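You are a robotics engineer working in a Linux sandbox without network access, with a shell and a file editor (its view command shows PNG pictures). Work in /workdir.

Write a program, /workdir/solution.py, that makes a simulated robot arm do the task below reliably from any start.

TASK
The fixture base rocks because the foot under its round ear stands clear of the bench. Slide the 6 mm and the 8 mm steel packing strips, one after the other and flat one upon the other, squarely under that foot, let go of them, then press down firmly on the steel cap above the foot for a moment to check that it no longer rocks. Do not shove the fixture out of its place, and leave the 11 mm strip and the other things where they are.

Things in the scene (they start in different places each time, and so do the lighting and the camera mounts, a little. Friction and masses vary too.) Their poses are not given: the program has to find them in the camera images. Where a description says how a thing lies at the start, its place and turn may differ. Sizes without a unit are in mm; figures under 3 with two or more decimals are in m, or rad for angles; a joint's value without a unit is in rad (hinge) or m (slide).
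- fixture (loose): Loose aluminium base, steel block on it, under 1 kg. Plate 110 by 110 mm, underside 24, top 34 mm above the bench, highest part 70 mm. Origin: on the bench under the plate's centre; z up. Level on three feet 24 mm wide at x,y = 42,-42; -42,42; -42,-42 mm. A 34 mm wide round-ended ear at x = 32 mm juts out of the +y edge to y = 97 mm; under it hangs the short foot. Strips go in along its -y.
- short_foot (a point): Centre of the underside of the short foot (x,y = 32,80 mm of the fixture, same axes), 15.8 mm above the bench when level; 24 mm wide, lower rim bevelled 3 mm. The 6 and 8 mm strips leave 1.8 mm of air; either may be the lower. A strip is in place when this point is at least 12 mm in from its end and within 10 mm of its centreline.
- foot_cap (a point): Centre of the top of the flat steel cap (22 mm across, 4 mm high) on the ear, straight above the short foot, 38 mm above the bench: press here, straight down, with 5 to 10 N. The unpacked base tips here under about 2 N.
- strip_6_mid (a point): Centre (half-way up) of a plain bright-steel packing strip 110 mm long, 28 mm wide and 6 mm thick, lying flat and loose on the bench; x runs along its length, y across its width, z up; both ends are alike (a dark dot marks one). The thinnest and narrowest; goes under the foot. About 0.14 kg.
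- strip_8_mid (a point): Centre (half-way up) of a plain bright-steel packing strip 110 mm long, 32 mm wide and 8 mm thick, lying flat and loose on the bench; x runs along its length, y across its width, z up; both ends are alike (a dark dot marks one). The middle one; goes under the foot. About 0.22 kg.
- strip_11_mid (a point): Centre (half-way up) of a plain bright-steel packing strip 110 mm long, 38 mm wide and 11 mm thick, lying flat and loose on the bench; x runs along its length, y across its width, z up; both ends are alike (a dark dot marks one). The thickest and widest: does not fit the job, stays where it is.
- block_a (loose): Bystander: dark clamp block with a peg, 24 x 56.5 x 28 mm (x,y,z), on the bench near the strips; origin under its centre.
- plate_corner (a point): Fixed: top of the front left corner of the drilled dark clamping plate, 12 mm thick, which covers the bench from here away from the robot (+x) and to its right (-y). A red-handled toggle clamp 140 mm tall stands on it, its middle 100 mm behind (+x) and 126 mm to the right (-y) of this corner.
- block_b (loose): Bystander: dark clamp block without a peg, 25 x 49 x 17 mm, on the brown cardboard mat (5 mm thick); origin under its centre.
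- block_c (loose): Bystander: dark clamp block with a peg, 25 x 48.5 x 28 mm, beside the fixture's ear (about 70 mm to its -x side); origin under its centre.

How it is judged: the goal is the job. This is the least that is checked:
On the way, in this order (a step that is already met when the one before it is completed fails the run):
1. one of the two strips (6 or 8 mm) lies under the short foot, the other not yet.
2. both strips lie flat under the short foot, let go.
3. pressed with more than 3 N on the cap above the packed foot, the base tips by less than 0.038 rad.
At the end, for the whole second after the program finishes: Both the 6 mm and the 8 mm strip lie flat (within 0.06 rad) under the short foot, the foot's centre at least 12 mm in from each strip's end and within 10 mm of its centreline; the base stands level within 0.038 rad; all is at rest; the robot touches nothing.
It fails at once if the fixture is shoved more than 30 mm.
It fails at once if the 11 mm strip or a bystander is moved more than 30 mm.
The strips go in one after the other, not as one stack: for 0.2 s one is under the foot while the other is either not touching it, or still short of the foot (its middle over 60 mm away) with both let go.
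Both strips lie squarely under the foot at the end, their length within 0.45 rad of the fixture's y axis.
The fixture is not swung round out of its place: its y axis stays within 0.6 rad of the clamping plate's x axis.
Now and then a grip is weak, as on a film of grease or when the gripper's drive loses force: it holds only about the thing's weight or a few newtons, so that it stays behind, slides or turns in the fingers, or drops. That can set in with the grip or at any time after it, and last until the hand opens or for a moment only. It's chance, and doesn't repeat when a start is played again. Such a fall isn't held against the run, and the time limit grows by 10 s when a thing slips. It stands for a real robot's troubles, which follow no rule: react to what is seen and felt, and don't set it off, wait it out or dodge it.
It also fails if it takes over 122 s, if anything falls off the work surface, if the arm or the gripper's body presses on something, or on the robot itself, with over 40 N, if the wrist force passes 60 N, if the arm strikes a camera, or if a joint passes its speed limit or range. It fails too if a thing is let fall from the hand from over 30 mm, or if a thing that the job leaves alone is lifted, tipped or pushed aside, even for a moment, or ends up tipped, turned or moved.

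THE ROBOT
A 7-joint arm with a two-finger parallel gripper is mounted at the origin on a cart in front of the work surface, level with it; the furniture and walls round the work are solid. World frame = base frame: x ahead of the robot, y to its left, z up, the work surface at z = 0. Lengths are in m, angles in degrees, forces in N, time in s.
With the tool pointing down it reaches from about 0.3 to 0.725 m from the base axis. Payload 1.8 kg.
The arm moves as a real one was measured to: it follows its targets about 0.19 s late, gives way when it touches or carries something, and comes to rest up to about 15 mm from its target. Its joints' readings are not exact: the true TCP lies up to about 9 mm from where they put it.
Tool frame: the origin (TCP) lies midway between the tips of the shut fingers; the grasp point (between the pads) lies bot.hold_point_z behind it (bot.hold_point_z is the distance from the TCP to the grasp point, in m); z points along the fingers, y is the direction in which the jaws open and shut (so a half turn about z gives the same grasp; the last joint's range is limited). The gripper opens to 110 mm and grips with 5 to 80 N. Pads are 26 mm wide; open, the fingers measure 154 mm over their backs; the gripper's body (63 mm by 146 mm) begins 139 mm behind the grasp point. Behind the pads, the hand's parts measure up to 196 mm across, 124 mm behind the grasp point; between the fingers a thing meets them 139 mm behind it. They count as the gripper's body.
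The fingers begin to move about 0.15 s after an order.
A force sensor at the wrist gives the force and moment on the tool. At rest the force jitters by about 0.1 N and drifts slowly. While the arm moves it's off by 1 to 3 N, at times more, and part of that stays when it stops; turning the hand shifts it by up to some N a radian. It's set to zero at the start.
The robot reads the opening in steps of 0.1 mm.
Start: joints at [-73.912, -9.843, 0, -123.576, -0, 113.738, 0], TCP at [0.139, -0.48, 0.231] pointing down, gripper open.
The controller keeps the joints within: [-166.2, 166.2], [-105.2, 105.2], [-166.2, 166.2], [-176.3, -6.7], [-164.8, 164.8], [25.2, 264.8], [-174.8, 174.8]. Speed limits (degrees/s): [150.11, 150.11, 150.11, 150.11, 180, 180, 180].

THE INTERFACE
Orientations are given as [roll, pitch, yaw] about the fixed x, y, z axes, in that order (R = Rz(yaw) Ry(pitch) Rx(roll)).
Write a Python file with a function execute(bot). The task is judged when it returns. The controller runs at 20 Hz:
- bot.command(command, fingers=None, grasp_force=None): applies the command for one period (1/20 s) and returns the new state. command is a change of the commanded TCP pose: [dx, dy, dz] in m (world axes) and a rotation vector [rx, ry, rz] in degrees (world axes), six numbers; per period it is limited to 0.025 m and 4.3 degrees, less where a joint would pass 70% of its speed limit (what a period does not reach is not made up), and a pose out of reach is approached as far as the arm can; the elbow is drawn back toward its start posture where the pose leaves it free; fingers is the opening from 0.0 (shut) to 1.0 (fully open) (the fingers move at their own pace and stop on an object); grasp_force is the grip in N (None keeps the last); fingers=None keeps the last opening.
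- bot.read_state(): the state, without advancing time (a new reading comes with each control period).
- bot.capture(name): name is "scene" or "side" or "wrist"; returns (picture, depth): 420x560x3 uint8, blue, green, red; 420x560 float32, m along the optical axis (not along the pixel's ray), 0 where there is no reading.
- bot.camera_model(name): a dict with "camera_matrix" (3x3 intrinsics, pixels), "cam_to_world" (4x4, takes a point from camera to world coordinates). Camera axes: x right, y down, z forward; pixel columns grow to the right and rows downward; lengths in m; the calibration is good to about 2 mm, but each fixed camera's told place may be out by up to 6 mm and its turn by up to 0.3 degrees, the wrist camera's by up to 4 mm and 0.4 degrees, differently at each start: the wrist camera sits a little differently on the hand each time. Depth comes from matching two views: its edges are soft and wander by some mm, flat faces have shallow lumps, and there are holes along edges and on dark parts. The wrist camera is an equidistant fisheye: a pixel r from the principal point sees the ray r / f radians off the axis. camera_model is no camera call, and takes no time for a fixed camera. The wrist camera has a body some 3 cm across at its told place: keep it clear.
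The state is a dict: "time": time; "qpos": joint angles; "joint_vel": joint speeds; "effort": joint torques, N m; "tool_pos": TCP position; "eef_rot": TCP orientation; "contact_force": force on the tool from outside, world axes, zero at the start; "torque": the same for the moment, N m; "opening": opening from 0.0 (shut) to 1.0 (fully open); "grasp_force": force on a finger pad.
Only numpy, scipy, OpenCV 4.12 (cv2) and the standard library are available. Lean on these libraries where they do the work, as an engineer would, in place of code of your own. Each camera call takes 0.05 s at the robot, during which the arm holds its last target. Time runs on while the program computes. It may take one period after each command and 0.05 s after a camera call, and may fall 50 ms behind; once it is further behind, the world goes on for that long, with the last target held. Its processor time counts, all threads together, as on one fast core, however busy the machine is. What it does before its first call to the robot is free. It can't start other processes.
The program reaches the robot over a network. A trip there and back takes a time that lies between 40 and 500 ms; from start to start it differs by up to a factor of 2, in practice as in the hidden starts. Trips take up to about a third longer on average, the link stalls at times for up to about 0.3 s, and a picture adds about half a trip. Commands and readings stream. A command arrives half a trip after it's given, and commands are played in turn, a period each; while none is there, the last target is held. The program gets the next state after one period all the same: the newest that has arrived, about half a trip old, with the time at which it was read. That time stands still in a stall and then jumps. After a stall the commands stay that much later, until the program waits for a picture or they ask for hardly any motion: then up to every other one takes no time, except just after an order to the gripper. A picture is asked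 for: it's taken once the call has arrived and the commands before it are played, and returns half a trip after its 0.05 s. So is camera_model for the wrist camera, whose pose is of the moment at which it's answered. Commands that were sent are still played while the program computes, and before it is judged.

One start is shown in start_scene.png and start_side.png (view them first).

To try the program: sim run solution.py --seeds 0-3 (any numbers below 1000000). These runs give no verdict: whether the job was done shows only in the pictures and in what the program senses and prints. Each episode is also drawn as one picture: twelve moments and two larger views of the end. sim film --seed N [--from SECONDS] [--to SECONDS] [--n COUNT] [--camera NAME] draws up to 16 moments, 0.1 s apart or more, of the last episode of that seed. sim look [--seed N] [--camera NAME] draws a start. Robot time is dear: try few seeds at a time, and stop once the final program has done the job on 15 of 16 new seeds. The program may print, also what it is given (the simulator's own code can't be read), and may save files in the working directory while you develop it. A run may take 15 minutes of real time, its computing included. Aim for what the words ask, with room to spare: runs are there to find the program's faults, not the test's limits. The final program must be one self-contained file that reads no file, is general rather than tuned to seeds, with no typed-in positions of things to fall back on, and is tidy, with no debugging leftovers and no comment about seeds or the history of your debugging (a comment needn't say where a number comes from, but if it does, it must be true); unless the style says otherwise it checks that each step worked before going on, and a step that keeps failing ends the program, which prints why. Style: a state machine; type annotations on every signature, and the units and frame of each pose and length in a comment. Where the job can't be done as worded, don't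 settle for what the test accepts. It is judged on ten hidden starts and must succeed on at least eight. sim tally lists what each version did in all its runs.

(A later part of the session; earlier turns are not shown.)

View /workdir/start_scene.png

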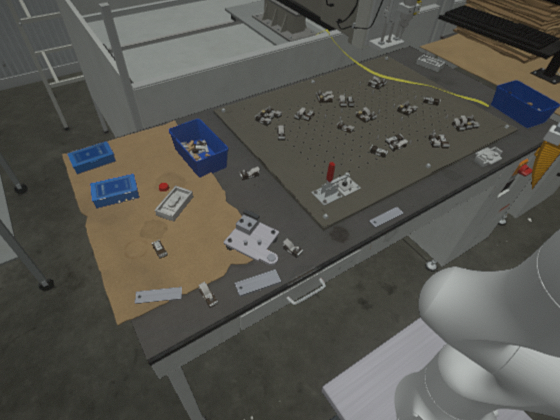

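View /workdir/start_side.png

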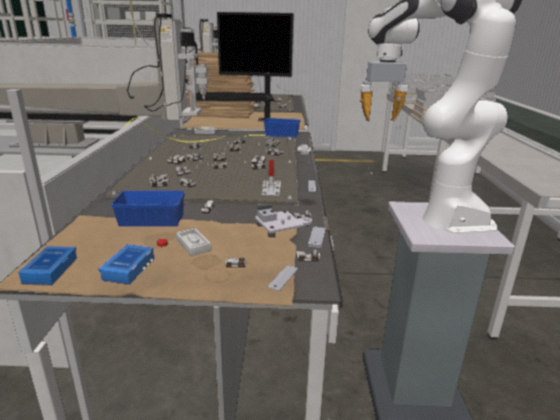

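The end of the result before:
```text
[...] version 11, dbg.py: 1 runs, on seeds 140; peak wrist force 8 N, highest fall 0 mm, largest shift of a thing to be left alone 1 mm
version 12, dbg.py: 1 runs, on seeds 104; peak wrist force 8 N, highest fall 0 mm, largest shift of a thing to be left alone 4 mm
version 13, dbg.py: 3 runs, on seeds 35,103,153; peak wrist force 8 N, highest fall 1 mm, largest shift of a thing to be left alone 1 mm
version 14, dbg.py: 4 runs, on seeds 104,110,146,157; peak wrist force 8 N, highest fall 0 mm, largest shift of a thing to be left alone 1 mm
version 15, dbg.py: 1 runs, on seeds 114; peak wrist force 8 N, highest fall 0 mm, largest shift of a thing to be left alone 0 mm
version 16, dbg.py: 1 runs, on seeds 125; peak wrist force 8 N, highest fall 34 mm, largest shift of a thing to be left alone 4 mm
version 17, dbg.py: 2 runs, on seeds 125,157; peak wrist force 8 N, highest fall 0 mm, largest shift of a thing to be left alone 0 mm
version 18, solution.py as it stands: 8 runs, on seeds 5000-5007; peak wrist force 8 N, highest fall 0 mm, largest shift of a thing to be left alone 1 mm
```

```bash
cd /workdir && sed -n 316,620p solution.py
```

```bash
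cd /workdir && sed -n 620,920p solution.py; cat hook.py ld.py t2.py
```

View /workdir/pics/film_45_5004.png

```text
            seen, doubt, _ = np.tensordot(inside, window) / inside.sum()
            return Sighting(pose, float(guess.top_at(pose.xy)), guess.slope, float(seen), float(doubt),
                            float(scores[row, column]) - prior(pose))

        coarse = max(map(best_at, guess.pose.heading + turns), key=lambda found: found.score)
        return max(map(best_at, coarse.pose.heading + np.arange(-2.5, 2.6, 0.5) * DEG), key=lambda found: found.score)

    def find_fixture(self, guess: Pose, turns: Array) -> Sighting:
        """The plate's centre, near a guess at it; its heading is the way the strips go in."""
        return self.match(fixture_distance, (EAR_RADIUS - FOOT[0], PLATE_SIDE / 2), PLATE_THICKNESS,
                          Sighting(guess, PLATE_TOP), (0.03, 0.03), turns, lambda pose: 0.0, 0.0, False)

    def refind_strip(self, strip: Strip, expected: Sighting, slack: float) -> Sighting:
        """A strip within slack (m) along its length of where it is expected; unseen, the nearest hiding place."""
        def prior(pose: Pose) -> float:
            return (wrap(pose.heading - expected.pose.heading, np.pi) / (5 * DEG)) ** 2

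        turns = np.arange(-20, 21, 4) * DEG
        return self.match(strip.distance, strip.half_size, strip.thickness, expected, (slack, 0.022),
                          np.r_[turns, turns + np.pi], prior, 0.05, True)

    def _strip_through(self, strip: Strip, face: Sighting, likely_heading: float | None) -> Sighting:
        """The best-fitting strip, at any heading, whose top face takes in this bit of face."""
        def prior(pose: Pose) -> float:
            return 0.0 if likely_heading is None else (wrap(pose.heading - likely_heading) / (15 * DEG)) ** 2

        return self.match(strip.distance, strip.half_size, strip.thickness, face, strip.half_size,
                          np.arange(0, 360, 5) * DEG, prior, 0.0, True)

    def find_strip(self, strip: Strip, likely_heading: float | None, others: dict[Strip, Sighting]) -> Sighting | None:
        """A strip in reach that lies flat on the bench, however little of it shows, clear of the others."""
        tall = grow(self.solid & (self.height > SPARE.thickness + 0.006), 10)
        faces = self.bright & (abs(self.height - strip.thickness) < 0.0025) & ~tall & self.usable
        for other, sighting in others.items():
            faces[faces] = other.distance(sighting.pose.to_local(self.points[faces][:, :2])) > 0.012
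        level = [blob for blob in blobs(shed_specks(faces), 10)
                 if abs(np.percentile(self.height[blob], 60) - strip.thickness) < 0.001]
        found = (self._strip_through(strip, Sighting(Pose(self.middle(blob), 0.0), strip.thickness), likely_heading)
                 for blob in level[:2])
        return max((each for each in found if each.score > 30), key=lambda each: each.score, default=None)

    def find_fallen_strip(self, strip: Strip, near: Array, others: dict[Strip, Sighting],
                          fixture: Pose) -> Sighting | None:
        """A strip that lies on or leans against something, near a point (m, base frame)."""
        faces = (self.bright & (self.height > 0.004) & (self.height < 0.06)
                 & (np.linalg.norm(self.points[..., :2] - near, axis=-1) < 0.15))
        xy, height = self.points[faces][:, :2], self.height[faces]
        taken = (fixture_distance(fixture.to_local(xy)) < 0.010) & (height > PLATE_TOP - PLATE_THICKNESS)
        for other, sighting in others.items():
            taken |= (other.distance(sighting.pose.to_local(xy)) < 0.010) & (abs(height - sighting.top) < 0.001)
        faces[faces] = ~taken
        found = []
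        for blob in blobs(~grow(~faces, 1), 400)[:3]:
            middle, heights = self.middle(blob), self.height[blob]
            design = np.c_[self.points[blob][:, :2] - middle, np.ones(len(heights))]
            inliers = np.ones(len(heights), bool)
            for share in (80, 70, 60, 60, 60):
                plane = np.linalg.lstsq(design[inliers], heights[inliers], rcond=None)[0]
                misfit = abs(heights - design @ plane)
                inliers = misfit <= np.percentile(misfit, share)
            face = Sighting(Pose(middle, 0.0), float(plane[2]), (float(plane[0]), float(plane[1])))
            if min(cv2.minAreaRect(design[inliers, :2].astype(np.float32))[1]) < strip.width + 0.004:
                found.append(self._strip_through(strip, face, None))
        return max((each for each in found if each.score > 900), key=lambda each: each.score, default=None)

    def hiding_place(self, strip: Strip, heading: float) -> Sighting | None:
        """Where a strip that shows nowhere must be: under the part of the mat that stands higher than it."""
        raised = blobs(self.mat & (self.height > strip.thickness + 0.001) & self.usable, 500)
        if not raised:
            return None
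        return self.refind_strip(strip, Sighting(Pose(self.middle(raised[0]), heading), strip.thickness), 0.03)

    def find_hold(self, strip: Strip) -> Hold | None:
        """The strip in the lifted hand, or None if nothing flat lies between the fingers."""
        points = transform(np.linalg.inv(self.tool), self.points[self.bright].astype(float))
        x, z = points[(abs(points[:, 1]) < strip.width / 2 - 0.005) & (abs(points[:, 2]) < 0.035)][:, ::2].T
        on_strip = (abs(x) < 0.022) & (abs(z + strip.thickness) < 0.012)
        for band in (0.004, 0.003, 0.002, 0.0015):
            if on_strip.sum() < 150:
                return None
            line = np.polyfit(x[on_strip], z[on_strip], 1)
            on_strip = (abs(z - np.polyval(line, x)) < band) & (abs(x) < STRIP_LENGTH)
        ahead = grid(0.055, 0.006, MM / 2) + [0.060, 0.0]
        ray = transform(self.tool, np.dstack([ahead, np.polyval(line, ahead[..., 0])]))
        gap = ray[..., 2] - self.bench_z(ray[..., :2]) - self.sample(self.height, ray)
        end = int(np.argmax(np.median(gap, axis=1) > 0.012))
        step = -np.gradient(self.sample(self.light[..., 0], ray).mean(axis=1))
        first = max(end - 12, 0)
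        if step[first:end + 12].max() > 0.04:  # where the end shows in colour, that is sharper than depth
            end = first + int(step[first:end + 12].argmax())
        nose = float(ahead[end, 0, 0])
        return Hold(nose, float(np.polyval(line, nose)) + strip.thickness, float(np.arctan(line[0])))


def locate_fixture_roughly(picture: Array, depth: Array, model: dict[str, Any]) -> Array | None:
    """Middle (m, base frame) of the largest grey face at the plate's height in a fixed camera's picture."""
    lens = Lens(np.array(model["camera_matrix"]), depth.shape, fisheye=False)
    points = transform(np.array(model["cam_to_world"]), lens.points(depth))
    radius = np.linalg.norm(points[..., :2], axis=-1)
    face = ((depth > 0) & (abs(points[..., 2] - PLATE_TOP) < 0.012) & (abs(brownness(picture)) < 0.1)
            & (radius > REACH[0]) & (radius < REACH[1] + PLATE_SIDE))
    found = blobs(shed_specks(face), 200)
    return points[found[0]][:, :2].mean(axis=0).astype(float) if found else None


def mount_error(picture: Array, points: Array) -> Array:
    """How far (m, tool frame) the wide-open fingers appear from where they are; points are in that frame."""
    fingers = ~grow(brownness(picture) < 0.38, 1)
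    x, y, _ = points[fingers & (points[..., 2] > -0.06) & (points[..., 2] < -0.01)].T
    inner = [np.median(y[(x < 0.004) & (side * y > 0)]) for side in (1, -1)]
    face = np.percentile(x[abs(y - np.mean(inner)) > FULL_OPENING / 2 + 0.003], 75)
    return np.clip(np.nan_to_num([face - FINGER_FACE, np.mean(inner), 0.0]), -0.007, 0.007)


# ---------------------------------------------------------------- motion

def orientation(hand: Array) -> Rotation:
    """The tool frame's rotation in the base frame at a hand pose."""
    return Rotation.from_rotvec([hand[3], hand[4], 0.0]) * Rotation.from_euler("xyz", [np.pi, 0.0, hand[5]])


class Arm:
    """Drives the soft, late arm along a reference hand pose and trims out its standing error."""

    TRIM_GAIN = 1.1  # 1/s
    FORCE_GAIN = 1.1  # 1/s
    LAG = (5, 17)  # periods by which a reading may trail the reference
    REVERSAL = 0.003  # m that the joints' friction throws the TCP outward when it starts to rise

    def __init__(self, bot: Any) -> None:
        self.bot = bot
        self.state = bot.read_state()
        self.reference = self.hand()  # hand pose
        self.sent = self.reference.copy()  # hand pose: the controller's target
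        self.trim = np.zeros(6)  # target less reference
        self.trimmed = np.ones(6)  # 1 for each coordinate whose error is being trimmed
        self.history = deque([self.reference.copy()] * self.LAG[1], maxlen=self.LAG[1])
        self.forces = deque([np.zeros(3)], maxlen=3)  # N, base frame
        self.force_zero = np.zeros(3)  # N, base frame
        self.leaning: float | None = None  # N to keep on whatever is below, in place of a height
        self.opening = FULL_OPENING  # m, as ordered
        self.held_width: float | None = None  # m

    def tool(self) -> Array:
        """Tool frame to base frame, 4x4."""
        matrix = np.eye(4)
        matrix[:3, :3] = Rotation.from_euler("xyz", self.state["eef_rot"], degrees=True).as_matrix()
        matrix[:3, 3] = self.state["tool_pos"]
        return matrix

    def hand(self) -> Array:
        """The hand pose as read."""
        tool = self.tool()
        return np.r_[tool[:3, 3], tool[1, 2], -tool[0, 2], np.arctan2(tool[1, 0], tool[0, 0])]

    def gap(self) -> float:
        """The opening, m; on a strip it reads some mm under the strip's width, as the pads give."""
        return self.state["opening"] * FULL_OPENING

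    def grip_is_weak(self) -> bool:
        return self.state["grasp_force"] < GRIP_FORCE / 2

    def force(self) -> Array:
        """Force on the tool since zero_force, N, base frame."""
        return np.mean(self.forces, axis=0) - self.force_zero

    def zero_force(self) -> None:
        self.force_zero = np.mean(self.forces, axis=0)

    def tick(self) -> None:
        """Send one period's command and take in the newest reading."""
        step = self.reference + self.trim - self.sent
        target = self.sent + step / max(1.0, np.linalg.norm(step[:3]) / 0.024, np.linalg.norm(step[3:]) / (4.2 * DEG))
        rotation = (orientation(target) * orientation(self.sent).inv()).as_rotvec(degrees=True)
        last_time = self.state["time"]
        self.state = self.bot.command([*(target - self.sent)[:3], *rotation],
                                      fingers=self.opening / FULL_OPENING, grasp_force=GRIP_FORCE)
        self.sent = target
        self.history.append(self.reference.copy())
        if self.state["time"] > last_time:
            self.forces.append(np.array(self.state["contact_force"]))
            self._correct()
        if self.held_width is not None and self.gap() < self.held_width / 2:
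            self.held_width = None
            raise Dropped

    def _correct(self) -> None:
        # The delay is not known, so the error is taken to the nearest of the recent references.
        errors = (np.array(self.history)[:-self.LAG[0]] - self.hand()) * self.trimmed
        scale = np.array([1, 1, 1, 0.2, 0.2, 0.2])  # m per unit
        if self.leaning is not None:
            errors[:, 2] = 0.0
            shortfall = self.leaning - self.force()[2]
            self.reference[2] -= np.clip(self.FORCE_GAIN * shortfall / STIFFNESS, -0.02, 0.012) * PERIOD
        error = errors[np.linalg.norm(errors * scale, axis=1).argmin()]
        if np.linalg.norm(np.ptp(np.array(self.history), axis=0) * scale) < 0.07:
            self.trim += self.TRIM_GAIN * PERIOD * np.clip(error, -0.008 / scale, 0.008 / scale)

    def wait(self, duration: float) -> None:
        for _ in range(round(duration / PERIOD)):
            self.tick()

    def glide(self, goal: Array, speed: float = 0.26, stop: Callable[[], bool] | None = None) -> None:
        """Move the reference smoothly to a hand pose at a mean speed (m/s), or until stop says so."""
        change = goal - self.reference
        duration = max(np.linalg.norm(change[:3]) / speed, abs(change[5]) / (55 * DEG), 0.3)
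        phase = np.linspace(0, 1, int(np.ceil(duration / PERIOD)) + 1)
        transit = speed > 0.15
        first_trim, stale_trim = self.trim.copy(), self.trim.copy()
        for share in np.diff(phase ** 2 * (3 - 2 * phase)):
            self.reference += share * change
            if transit:  # the standing error is mostly friction, and does not carry over to another place
                stale_trim -= share * first_trim
                self.trim = stale_trim.copy()
            self.tick()
            if stop is not None and stop():
                return

    def rise_to(self, z: float, speed: float = 0.09) -> None:
        """Leave any contact and go straight up to z (m, base frame)."""
        self.leaning, self.trimmed = None, np.ones(6)
        self.trim[:2] -= self.REVERSAL * self.reference[:2] / np.linalg.norm(self.reference[:2])
        goal = self.reference.copy()
        goal[2] = z
        self.glide(goal, speed)

    def settle(self, along: float, across: float, upright: float, timeout: float = 3.0) -> bool:
        """Wait for the TCP to come within these distances (m) of its reference along tool x, y and z.

        False if it is still more than twice as far off after the timeout (s).
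        """
        allowed = np.array([along, across, upright, 0.9 * DEG, 0.9 * DEG, 1.5 * DEG])
        for _ in range(round(timeout / PERIOD)):
            self.tick()
            error = self.hand() - self.reference
            error[:2] = error[:2] @ turn(self.reference[5])
            if (abs(error) < allowed).all():
                break
        return bool((abs(error) < 2 * allowed).all())

    def come_to_rest(self) -> None:
        trimmed, self.trimmed = self.trimmed, np.zeros(6)
        self.wait(0.4)
        for _ in range(30):
            if abs(np.array(self.state["joint_vel"])).max() < 1.5:  # degrees/s
                break
            self.tick()
        self.trimmed = trimmed
        offset = self.hand() - self.sent  # beyond what friction explains, the controller has cut commands short
        self.sent += offset * (abs(offset) > [0.022, 0.022, 0.022, 3 * DEG, 3 * DEG, 5 * DEG])

    def lean(self, force: float, timeout: float = 3.5) -> bool:
        """Sink until the hand bears on what is below with about this force (N), and keep it so."""
        self.leaning = force
        for _ in range(round(timeout / PERIOD)):
            self.tick()
            if self.force()[2] > 0.75 * force:
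                return True
        return False

    def set_fingers(self, opening: float) -> None:
        """Order an opening (m) and wait until the fingers have stopped."""
        self.opening = opening
        start, was, gaps = self.state["time"], self.gap(), deque(maxlen=3)
        while self.state["time"] < start + 2.0:
            last_time = self.state["time"]
            self.tick()
            if self.state["time"] > last_time:
                gaps.append(self.gap())
            arrived = abs(self.gap() - opening) < 0.001 or (opening == 0 and self.gap() < was - 0.002)
            if len(gaps) == 3 and np.ptp(gaps) < 0.0003 and arrived:
                return


# ---------------------------------------------------------------- planning

@dataclass(frozen=True)
class Grip:
    along: float  # m, in the strip's local frame
    left: float  # m, in the strip's local frame
    opening: float  # m
    room: float  # m, the least free space between the strip and an obstacle, less a finger


def outline_points(strip: Strip, sighting: Sighting) -> Array:
    """Rows of [x, y, height] (m, base frame) all over a strip, its covered parts too."""
    xy = sighting.pose.to_base(grid(*strip.half_size, 0.002).reshape(-1, 2))
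    return np.c_[xy, sighting.top_at(xy)]


def nearest(distances: Array) -> float:
    """The least of some distances (m), a few stray points aside; 1 m if there are no more than those."""
    return float(np.sort(np.r_[distances, np.ones(4)])[3])


def around_strip(strip: Strip, sighting: Sighting, obstacles: Array) -> tuple[Array, Array]:
    """The obstacles that stand above a strip's underside: places in its local frame and rise above it (m)."""
    local = sighting.pose.to_local(obstacles[:, :2])
    rise = obstacles[:, 2] - sighting.top_at(obstacles[:, :2]) + strip.thickness
    own = (strip.distance(local) < 0.004) & (rise < strip.thickness + 0.004)
    keep = ~own & (rise > 0.003)
    return local[keep], rise[keep]


def plan_grip(strip: Strip, sighting: Sighting, obstacles: Array, nose: float, play: float, may_turn: bool) -> Grip:
```

```text
def plan_grip(strip: Strip, sighting: Sighting, obstacles: Array, nose: float, play: float, may_turn: bool) -> Grip:
    """A grip at least nose (m) from one end with room for both fingers; play (m) is wanted at each pad.

    It lies ahead of the strip's middle only if the hand may turn round to make the other end the nose.
    """
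    local, rise = around_strip(strip, sighting, obstacles)
    free = abs(local[:, 1]) - strip.width / 2 - finger_thickness(rise)

    def grip_at(along: float) -> Grip:
        beside = abs(local[:, 0] - along) < PAD_HALF_WIDTH + 0.006
        rooms = [nearest(free[beside & (side * local[:, 1] > 0)]) for side in (1, -1)]
        left, right = (np.clip(max(room / 2, room - 0.007), 0.003, play) for room in rooms)
        left, right = min(left, right + 0.006), min(right, left + 0.006)
        return Grip(along, (left - right) / 2, strip.width + left + right, min(rooms))

    def cost(grip: Grip) -> float:
        return abs(grip.along) + 8 * max(0.013 - grip.room, 0.0) + 0.015 * (grip.along > 0)

    offsets = np.arange(nose - STRIP_LENGTH / 2, 0.040, 0.003)
    return min(map(grip_at, np.r_[-offsets, offsets] if may_turn else -offsets), key=cost)


def plan_draw_out(strip: Strip, sighting: Sighting, fixture: Pose, obstacles: Array) -> float:
    """How far (m) to draw a strip along its length so that it can be lifted past the fixture."""
    local, rise = around_strip(strip, sighting, obstacles[fixture_distance(fixture.to_local(obstacles[:, :2])) > 0.012])
    along = local[abs(local[:, 1]) < strip.width / 2 + finger_thickness(rise), 0]
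    back, forth = (max(nearest(abs(along[way * along > 0])) - STRIP_LENGTH / 2 - 0.008, 0.0) for way in (-1, 1))
    shifts = np.clip(sorted(np.arange(-18, 19) * 0.005, key=abs), -back, forth)
    body = grid(*strip.half_size, 0.004)
    enough = 0.010 if sighting.seen > 0.02 else 0.020
    return float(max(shifts, key=lambda shift: min(enough, fixture_distance(
        fixture.to_local(sighting.pose.moved(shift).to_base(body))).min())))


@dataclass(frozen=True)
class Approach:
    """How the strips are brought to the foot: the nose runs along a straight lane, the tail may swing in."""
    turned: float = 0.0  # rad of the lane from the fixture's axis
    left: float = 0.0  # m of the lane from the foot's centre
    nose: float = NOSE_LENGTHS[0]  # m from the grip to the nose
    swing: float = 0.0  # rad of the strip from the lane where it is lowered

    def lane(self, fixture: Pose) -> Pose:
        """The lane (base frame), with its origin abreast of the foot's centre."""
        return fixture.moved(*FOOT, self.turned).moved(0.0, self.left)

    def nose_pose(self, fixture: Pose, nose_at: float) -> Pose:
        """The strip's nose and heading (base frame) when the nose is at nose_at (m along the lane)."""
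        swing = np.interp(nose_at, [-STAND_OFF, DEPTH_IN - CREEP], [self.swing, 0.0])
        return self.lane(fixture).moved(nose_at, turned=swing)

    def room(self, fixture: Pose, obstacles: Array) -> float:
        """Free space (m) round what the strip and the fingers sweep on the way in."""
        fingers = finger_thickness(obstacles[:, 2])
        room = np.ones(len(obstacles))
        for nose_at in np.linspace(-STAND_OFF, DEPTH_IN, 5):
            along, left = self.nose_pose(fixture, nose_at).to_local(obstacles[:, :2]).T
            beside = abs(left) - MIDDLE.width / 2
            from_strip = np.maximum(beside, abs(along + STRIP_LENGTH / 2) - STRIP_LENGTH / 2)
            from_fingers = np.maximum(beside - fingers - RELEASE_PLAY * (nose_at == DEPTH_IN),
                                      abs(along + self.nose) - PAD_HALF_WIDTH - 0.003)
            room = np.minimum(room, np.minimum(from_strip, from_fingers))
        return nearest(room)


def plan_approach(fixture: Pose, obstacles: Array) -> Approach:
    """The approach that ends squarest while it has room to spare, or else the one with the most room."""
    def merit(approach: Approach) -> float:
        room = approach.room(fixture, near)
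        awkwardness = (0.03 * abs(approach.turned) + 0.006 * abs(approach.swing) + 0.5 * abs(approach.left)
                       + 0.12 * approach.nose)
        return min(room, 0.012) + 3 * min(room - 0.006, 0.0) - awkwardness

    if Approach().room(fixture, obstacles) > 0.012:
        return Approach()
    along, left = Approach().lane(fixture).to_local(obstacles[:, :2]).T
    near = obstacles[(abs(along + 0.06) < 0.11) & (abs(left) < 0.10)][::2]
    options = product(np.arange(-18, 19, 6) * DEG, (0.0, -0.003, 0.003), NOSE_LENGTHS, np.arange(-24, 25, 8) * DEG)
    return max((Approach(*option) for option in options if abs(option[0] + option[3]) < 31 * DEG), key=merit)


def facing(pose: Pose, wanted: float) -> Pose:
    """The same strip, with the end as its nose that is nearer the wanted heading and in the wrist's range."""
    ends = [end for end in (pose.moved(0.0), pose.moved(0.0, turned=np.pi)) if abs(end.heading) <= YAW_LIMIT]
    return min(ends, key=lambda end: abs(wrap(end.heading - wanted)))


# ---------------------------------------------------------------- the job

class State(Enum):
    SURVEY = auto()
    LOCATE = auto()
    GRASP = auto()
    LIFT = auto()
    CARRY = auto()
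    LOWER = auto()
    SLIDE = auto()
    RELEASE = auto()
    INSPECT = auto()
    PUT_DOWN = auto()
    SEARCH = auto()
    PRESS = auto()
    DONE = auto()


class Job:
    """The state machine. Each state's method checks its own result and returns the next state."""

    MOST_SETBACKS = 4  # for each strip, and for the press

    def __init__(self, bot: Any) -> None:
        self.bot, self.arm = bot, Arm(bot)
        self.lens: Lens | None = None
        self.mount = np.eye(4)  # wrist camera frame to tool frame
        self.view: View  # the latest
        self.fixture: Pose  # the plate's centre
        self.approach = Approach()
        self.strips: dict[Strip, Sighting] = {}  # where each was last known to lie
        self.waiting: list[Strip] = []  # still to go in, next first
        self.packed: list[Strip] = []  # under the foot, lowest first
        self.grip: Grip
        self.hold: Hold
        self.pickup: Pose  # the TCP where the held strip was lifted
        self.has_felt_bench = False
        self.setbacks: Counter[str] = Counter()

    def run(self) -> None:
        state = State.SURVEY
        while state is not State.DONE:
            try:
                state = getattr(self, state.name.lower())()
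            except Dropped:
                stayed_behind = state is State.LIFT
                self.rise(LOOK_HEIGHT + 0.01)
                state = self.setback("it slipped out of the fingers", State.LOCATE if stayed_behind else State.SEARCH)

    def setback(self, reason: str, retry: State) -> State:
        subject = self.strip.name if self.waiting else "press"
        self.setbacks[subject] += 1
        if self.setbacks[subject] > self.MOST_SETBACKS:
            raise Failure(f"{subject}: {reason}, after {self.MOST_SETBACKS} earlier setbacks")
        print(f"{self.arm.state['time']:.1f} s, {subject}: {reason}; going on with {retry.name}")
        return retry

    # ---- shared steps

    @property
    def strip(self) -> Strip:
        return self.waiting[0]

    @property
    def stack_height(self) -> float:
        return sum(strip.thickness for strip in self.packed)

    @property
    def lane(self) -> Pose:
        """The line along which the strips go in (base frame)."""
        return self.approach.lane(self.fixture)

    def hand_at(self, pose: Pose, height: float, slope: Array | tuple[float, float] = (0.0, 0.0)) -> Array:
        """The hand pose with its tips at a height (m) over a pose, square to a plane of this slope on the bench."""
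        slope_x, slope_y = self.view.plane[:2] + slope
        return np.r_[pose.xy, self.view.bench_z(pose.xy) + height, slope_y, -slope_x, pose.heading]

    def rise(self, height: float) -> None:
        """Lift the fingertips straight up to a height (m)."""
        self.arm.rise_to(self.view.bench_z(self.arm.reference[:2]) + height)

    def look(self) -> View:
        self.arm.come_to_rest()
        picture, depth = self.bot.capture("wrist")
        self.arm.state = self.bot.read_state()
        tool = self.arm.tool()
        if self.lens is None:
            model = self.bot.camera_model("wrist")
            self.arm.state = self.bot.read_state()
            self.lens = Lens(np.array(model["camera_matrix"]), depth.shape, fisheye=True)
            self.mount = np.linalg.inv(self.arm.tool()) @ np.array(model["cam_to_world"])
            self.mount[:3, 3] -= mount_error(picture, transform(self.mount, self.lens.points(depth)))
        self.view = View(picture, depth, self.lens, tool, self.mount)
        return self.view

    def refind_fixture(self) -> None:
        found = self.view.find_fixture(self.fixture, np.arange(-12, 13, 4) * DEG)
        if found.seen < 0.25:
            raise Failure("the fixture is no longer where it was seen")
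        self.fixture = found.pose

    def known_obstacles(self, but: list[Strip]) -> Array:
        """Rows of [x, y, height] (m, base frame): what the latest view shows, and strips under the mat."""
        buried = [outline_points(strip, sighting) for strip, sighting in self.strips.items()
                  if strip not in but and strip not in self.packed and sighting.seen < 0.85]
        return np.vstack([self.view.obstacles(), *buried])

    def fixed_obstacles(self) -> Array:
        """Rows of [x, y, height] (m, base frame) for what is to stay where it is, the fixture aside."""
        obstacles = self.known_obstacles(but=[THIN, MIDDLE])
        xy, height = obstacles[:, :2], obstacles[:, 2]
        keep = fixture_distance(self.fixture.to_local(xy)) > 0.012  # its edges smear by some mm
        for strip in (THIN, MIDDLE):
            keep &= (strip.distance(self.strips[strip].pose.to_local(xy)) > 0.015) | (height > strip.thickness + 0.002)
        return obstacles[keep]

    def in_lane(self, sighting: Sighting) -> bool:
        """Whether the strip lies at the right level, in line with the foot, so that it needs only sliding."""
        along, left = self.lane.to_local(sighting.pose.xy)
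        level = (abs(sighting.top - self.strip.thickness - self.stack_height) < 0.002
                 and np.hypot(*sighting.slope) < 1.5 * DEG)
        return (level and abs(left) < 0.010 and -0.09 < along < 0
                and abs(wrap(sighting.pose.heading - self.lane.heading)) < 15 * DEG)

    def lowering_pose(self, nose_at: float, height: float) -> Array:
        """The hand pose that has the held strip's nose at nose_at (m along the lane) and at a height (m)."""
        pitch = NOSE_DOWN - self.hold.droop
        grip = self.approach.nose_pose(self.fixture, nose_at).moved(-self.hold.nose)
        return self.hand_at(grip, height + self.hold.below + pitch * self.hold.nose, -pitch * turn(grip.heading)[:, 0])

    def note_where_held(self, support: float) -> None:
        """Record the strip as lying below the hand, flat on something of this height (m)."""
        hand = self.arm.hand()
        pose = Pose(hand[:2], hand[5]).moved(self.hold.nose - STRIP_LENGTH / 2)
        self.strips[self.strip] = Sighting(pose, support + self.strip.thickness)

    def let_go(self, support: float) -> None:
        """Leave the strip on something of this height (m) and lift the hand clear."""
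        self.note_where_held(support)
        self.arm.held_width, self.arm.leaning = None, None
        self.arm.trimmed[:3] = 0
        self.arm.set_fingers(self.strip.width + 2 * RELEASE_PLAY)
        self.rise(LOOK_HEIGHT)

    # ---- states

    def survey(self) -> State:
        """Find the fixture and the strips; choose the way in and the order."""
        middle = locate_fixture_roughly(*self.bot.capture("scene"), self.bot.camera_model("scene"))
        if middle is None:
            raise Failure("the scene camera does not show the fixture")
        views = []
        for x, y, z in ((SURVEY_X, middle[1] - 0.22, SURVEY_Z + 0.02),
                        (max(SURVEY_X, middle[0] - 0.17), middle[1] + 0.04, SURVEY_Z - 0.04),
                        (SURVEY_X, middle[1] + 0.23, SURVEY_Z)):
            self.arm.glide(np.array([x, y, z, 0.0, 0.0, 0.0]))
            views.append(self.look())
        fixture = views[1].find_fixture(Pose(middle, 0.0), np.arange(0, 360, 5) * DEG)
        if fixture.seen < 0.25:
            raise Failure("the wrist camera does not show the fixture")
        self.fixture = fixture.pose
        self.find_strips(views)

        self.view = views[1]
        obstacles = self.fixed_obstacles()
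        self.approach = plan_approach(self.fixture, obstacles)
        if self.approach.room(self.fixture, obstacles) < -0.005:
            raise Failure("something that must stay where it is blocks the way to the foot")
        if abs(self.approach.turned) > DEG:
            print(f"something stands close to the foot: the strips will lie "
                  f"{abs(self.approach.turned) / DEG:.0f} degrees off square to clear it")
        thin_in_way = self.approach.room(self.fixture, outline_points(THIN, self.strips[THIN])) < 0.015
        middle_in_way = self.approach.room(self.fixture, outline_points(MIDDLE, self.strips[MIDDLE])) < 0.0
        self.waiting = [THIN, MIDDLE] if thin_in_way and not middle_in_way else [MIDDLE, THIN]
        return State.LOCATE

    def find_strips(self, views: list[View]) -> None:
        """Take each strip's best sighting, plainest first; one that is mostly covered likely lies like those."""
        def best(strip: Strip, likely_heading: float | None) -> Sighting | None:
            found = filter(None, (view.find_strip(strip, likely_heading, self.strips) for view in views))
            return max(found, key=lambda sighting: sighting.score, default=None)

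        first = {strip: best(strip, None) for strip in (THIN, MIDDLE, SPARE)}
        for strip in sorted(first, key=lambda each: -first[each].score if first[each] else 0.0):
            sighting = first[strip]
            if self.strips and (sighting is None or sighting.seen < 0.9):
                usual_heading = float(np.angle(sum(np.exp(1j * each.pose.heading) * each.seen
                                                   for each in self.strips.values())))
                sighting = best(strip, usual_heading)
                if sighting is None and strip is not SPARE:
                    sighting = views[1].hiding_place(strip, usual_heading)
            if sighting is not None:
                self.strips[strip] = sighting
            elif strip is not SPARE:
                raise Failure(f"the {strip.name} is nowhere to be seen")

    def locate(self) -> State:
        """Look at the next strip from close above and plan the grip."""
        known = self.strips[self.strip]
        pose = facing(known.pose, self.lane.heading)
        for may_turn in (True, False):
            self.arm.opening = 0.07
            self.arm.glide(self.hand_at(pose.moved(-0.030), LOOK_HEIGHT + known.top - self.strip.thickness))
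            found = self.look().refind_strip(self.strip, replace(known, pose=pose), 0.025)
            if (known.seen > 0.1 and found.seen < 0.3 * min(known.seen, 0.5)) or found.doubt > MOST_DOUBT:
                return self.setback("it is not where it was last seen", State.SEARCH)
            pose = facing(found.pose, pose.heading)
            self.strips[self.strip] = known = replace(found, pose=pose)
            play = float(np.interp(found.seen, [0.0, 0.05, 0.4], [0.030, 0.016, 0.009]))
            self.grip = plan_grip(self.strip, known, self.known_obstacles(but=[self.strip]), self.approach.nose,
                                  play, may_turn and abs(wrap(pose.heading + np.pi)) <= YAW_LIMIT)
            if self.grip.along < 0:
                break
            pose = pose.moved(0.0, turned=np.pi)

import pickle as _pk, time as _tm
_D={'log':[],'views':[],'ev':[]}
_tick=Arm.tick
def _t(self):
    try:_tick(self)
    finally:
        s=self.state
        _D['log'].append(np.r_[s['time'],self.reference,self.hand(),self.trim,self.force(),self.gap(),s['grasp_force'],s['torque'],s['contact_force'],s['qpos']])
Arm.tick=_t
_vi=View.__init__
def _v(self,p,d,lens,tool,mount):
    _D['views'].append((p,d,(lens.focal,lens.centre),tool,mount.copy(),_D['log'][-1][0],[]));self._rec=_D['views'][-1][6];_vi(self,p,d,lens,tool,mount)
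View.__init__=_v
_m=View.match
def _mm(self,*a):
    r=_m(self,*a);self._rec.append((r.pose.xy,r.pose.heading,r.top,r.seen,r.score,a[1]));return r
View.match=_mm
_fh=View.find_hold
def _h(self,*a):
    r=_fh(self,*a);_D['hold']=r
    _say('hold '+('None' if r is None else '%.1f/%.1f/%.1f'%(r.nose*1e3,r.below*1e3,r.droop/DEG)));return r
View.find_hold=_h
_L=[]
def _say(x):_L.append(x)
_pd=plan_draw_out
def plan_draw_out(*a):
    r=_pd(*a)
    if abs(r)>1e-3:_say('draw %.0f'%(r*1e3))
    return r
_ln=Arm.lean
def _l(self,*a,**k):
    r=_ln(self,*a,**k);h=self.hand();_say('z%.1f'%((h[2]-_D['job'].view.bench_z(h[:2]))*1e3));return r
Arm.lean=_l
for _s in State:
    if _s is State.DONE: continue
    def _mk(f,n):
        def g(self):
            _D['job']=self;_D['ev'].append((self.arm.state['time'],n));_say('|%s@%.0f'%(n,self.arm.state['time']));r=f(self)
            if n=='survey':_say('foot %s %.0f appr %s %s %s'%(np.round(self.lane.xy*1e3),self.fixture.heading/DEG,(round(self.approach.turned/DEG),self.approach.left,self.approach.nose,round(self.approach.swing/DEG)),self.waiting[0].name[0],{k.name[:2]:round(v.seen,2) for k,v in self.strips.items()}))
            if n=='locate' and r is State.GRASP:_say('grip %.0f/%.0f/%.0f/%.0f'%tuple(np.array([self.grip.along,self.grip.left,self.grip.opening,self.grip.room])*1e3))
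            if n=='grasp':_say('gap %.1f'%(self.arm.gap()*1e3))
            return r
        return g
    setattr(Job,_s.name.lower(),_mk(getattr(Job,_s.name.lower()),_s.name.lower()))
_ex=execute
def execute(bot):
    try:
        _D['pre']=[bot.capture(n)[0] for n in ('scene','side')]
        _ex(bot)
        a=_D['job'].arm;a.rise_to(.2,.2);a.glide(np.array([.36,-.2,.3,0,0,0.]));a.wait(.4)
        _D['post']=[bot.capture(n)[0] for n in ('scene','side')]
    finally:
        print(' '.join(_L));_D.pop('job',0);_D.pop('hold',0);fn='d/r_%d.pkl'%int(_tm.time()*1e6);_pk.dump(_D,open(fn,'wb'));print(fn)
from t1 import *
def load(s): return pickle.load(open(f'd/run{s}.pkl','rb'))
def getview(D,i):
    p,d,(f,c),T,M,t,rec=D['views'][i];K=np.array([[f,0,c[0]],[0,f,c[1]],[0,0,1]]);return View(p,d,Lens(K,d.shape,True),T,M)
from ld import *
for s in [2,9,16,21,33,35]:
    sc,caps=pickle.load(open(f'd/seed{s}.pkl','rb'));vs=[]
    for p,d,m,s0,s1 in [caps[0],caps[2],caps[1]]:
        T=toolT(s1);vs.append(View(p,d,Lens(m['camera_matrix'],d.shape,True),T,np.linalg.inv(T)@m['cam_to_world']))
    j=Job.__new__(Job);j.strips={};j.find_strips(vs);print(s,[(k.name[:2],g.pose.xy*1e3,round(g.pose.heading/DEG),round(g.seen,2),int(g.score)) for k,g in j.strips.items()])
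for s in (0,1,21,148,151,109,140):
    D=load(s);vs=[getview(D,i) for i in range(3)]
    j=Job.__new__(Job);j.strips={};j.find_strips(vs);print(s,[(k.name[:2],g.pose.xy*1e3,round(g.pose.heading/DEG),round(g.seen,2),int(g.score)) for k,g in j.strips.items()])
```

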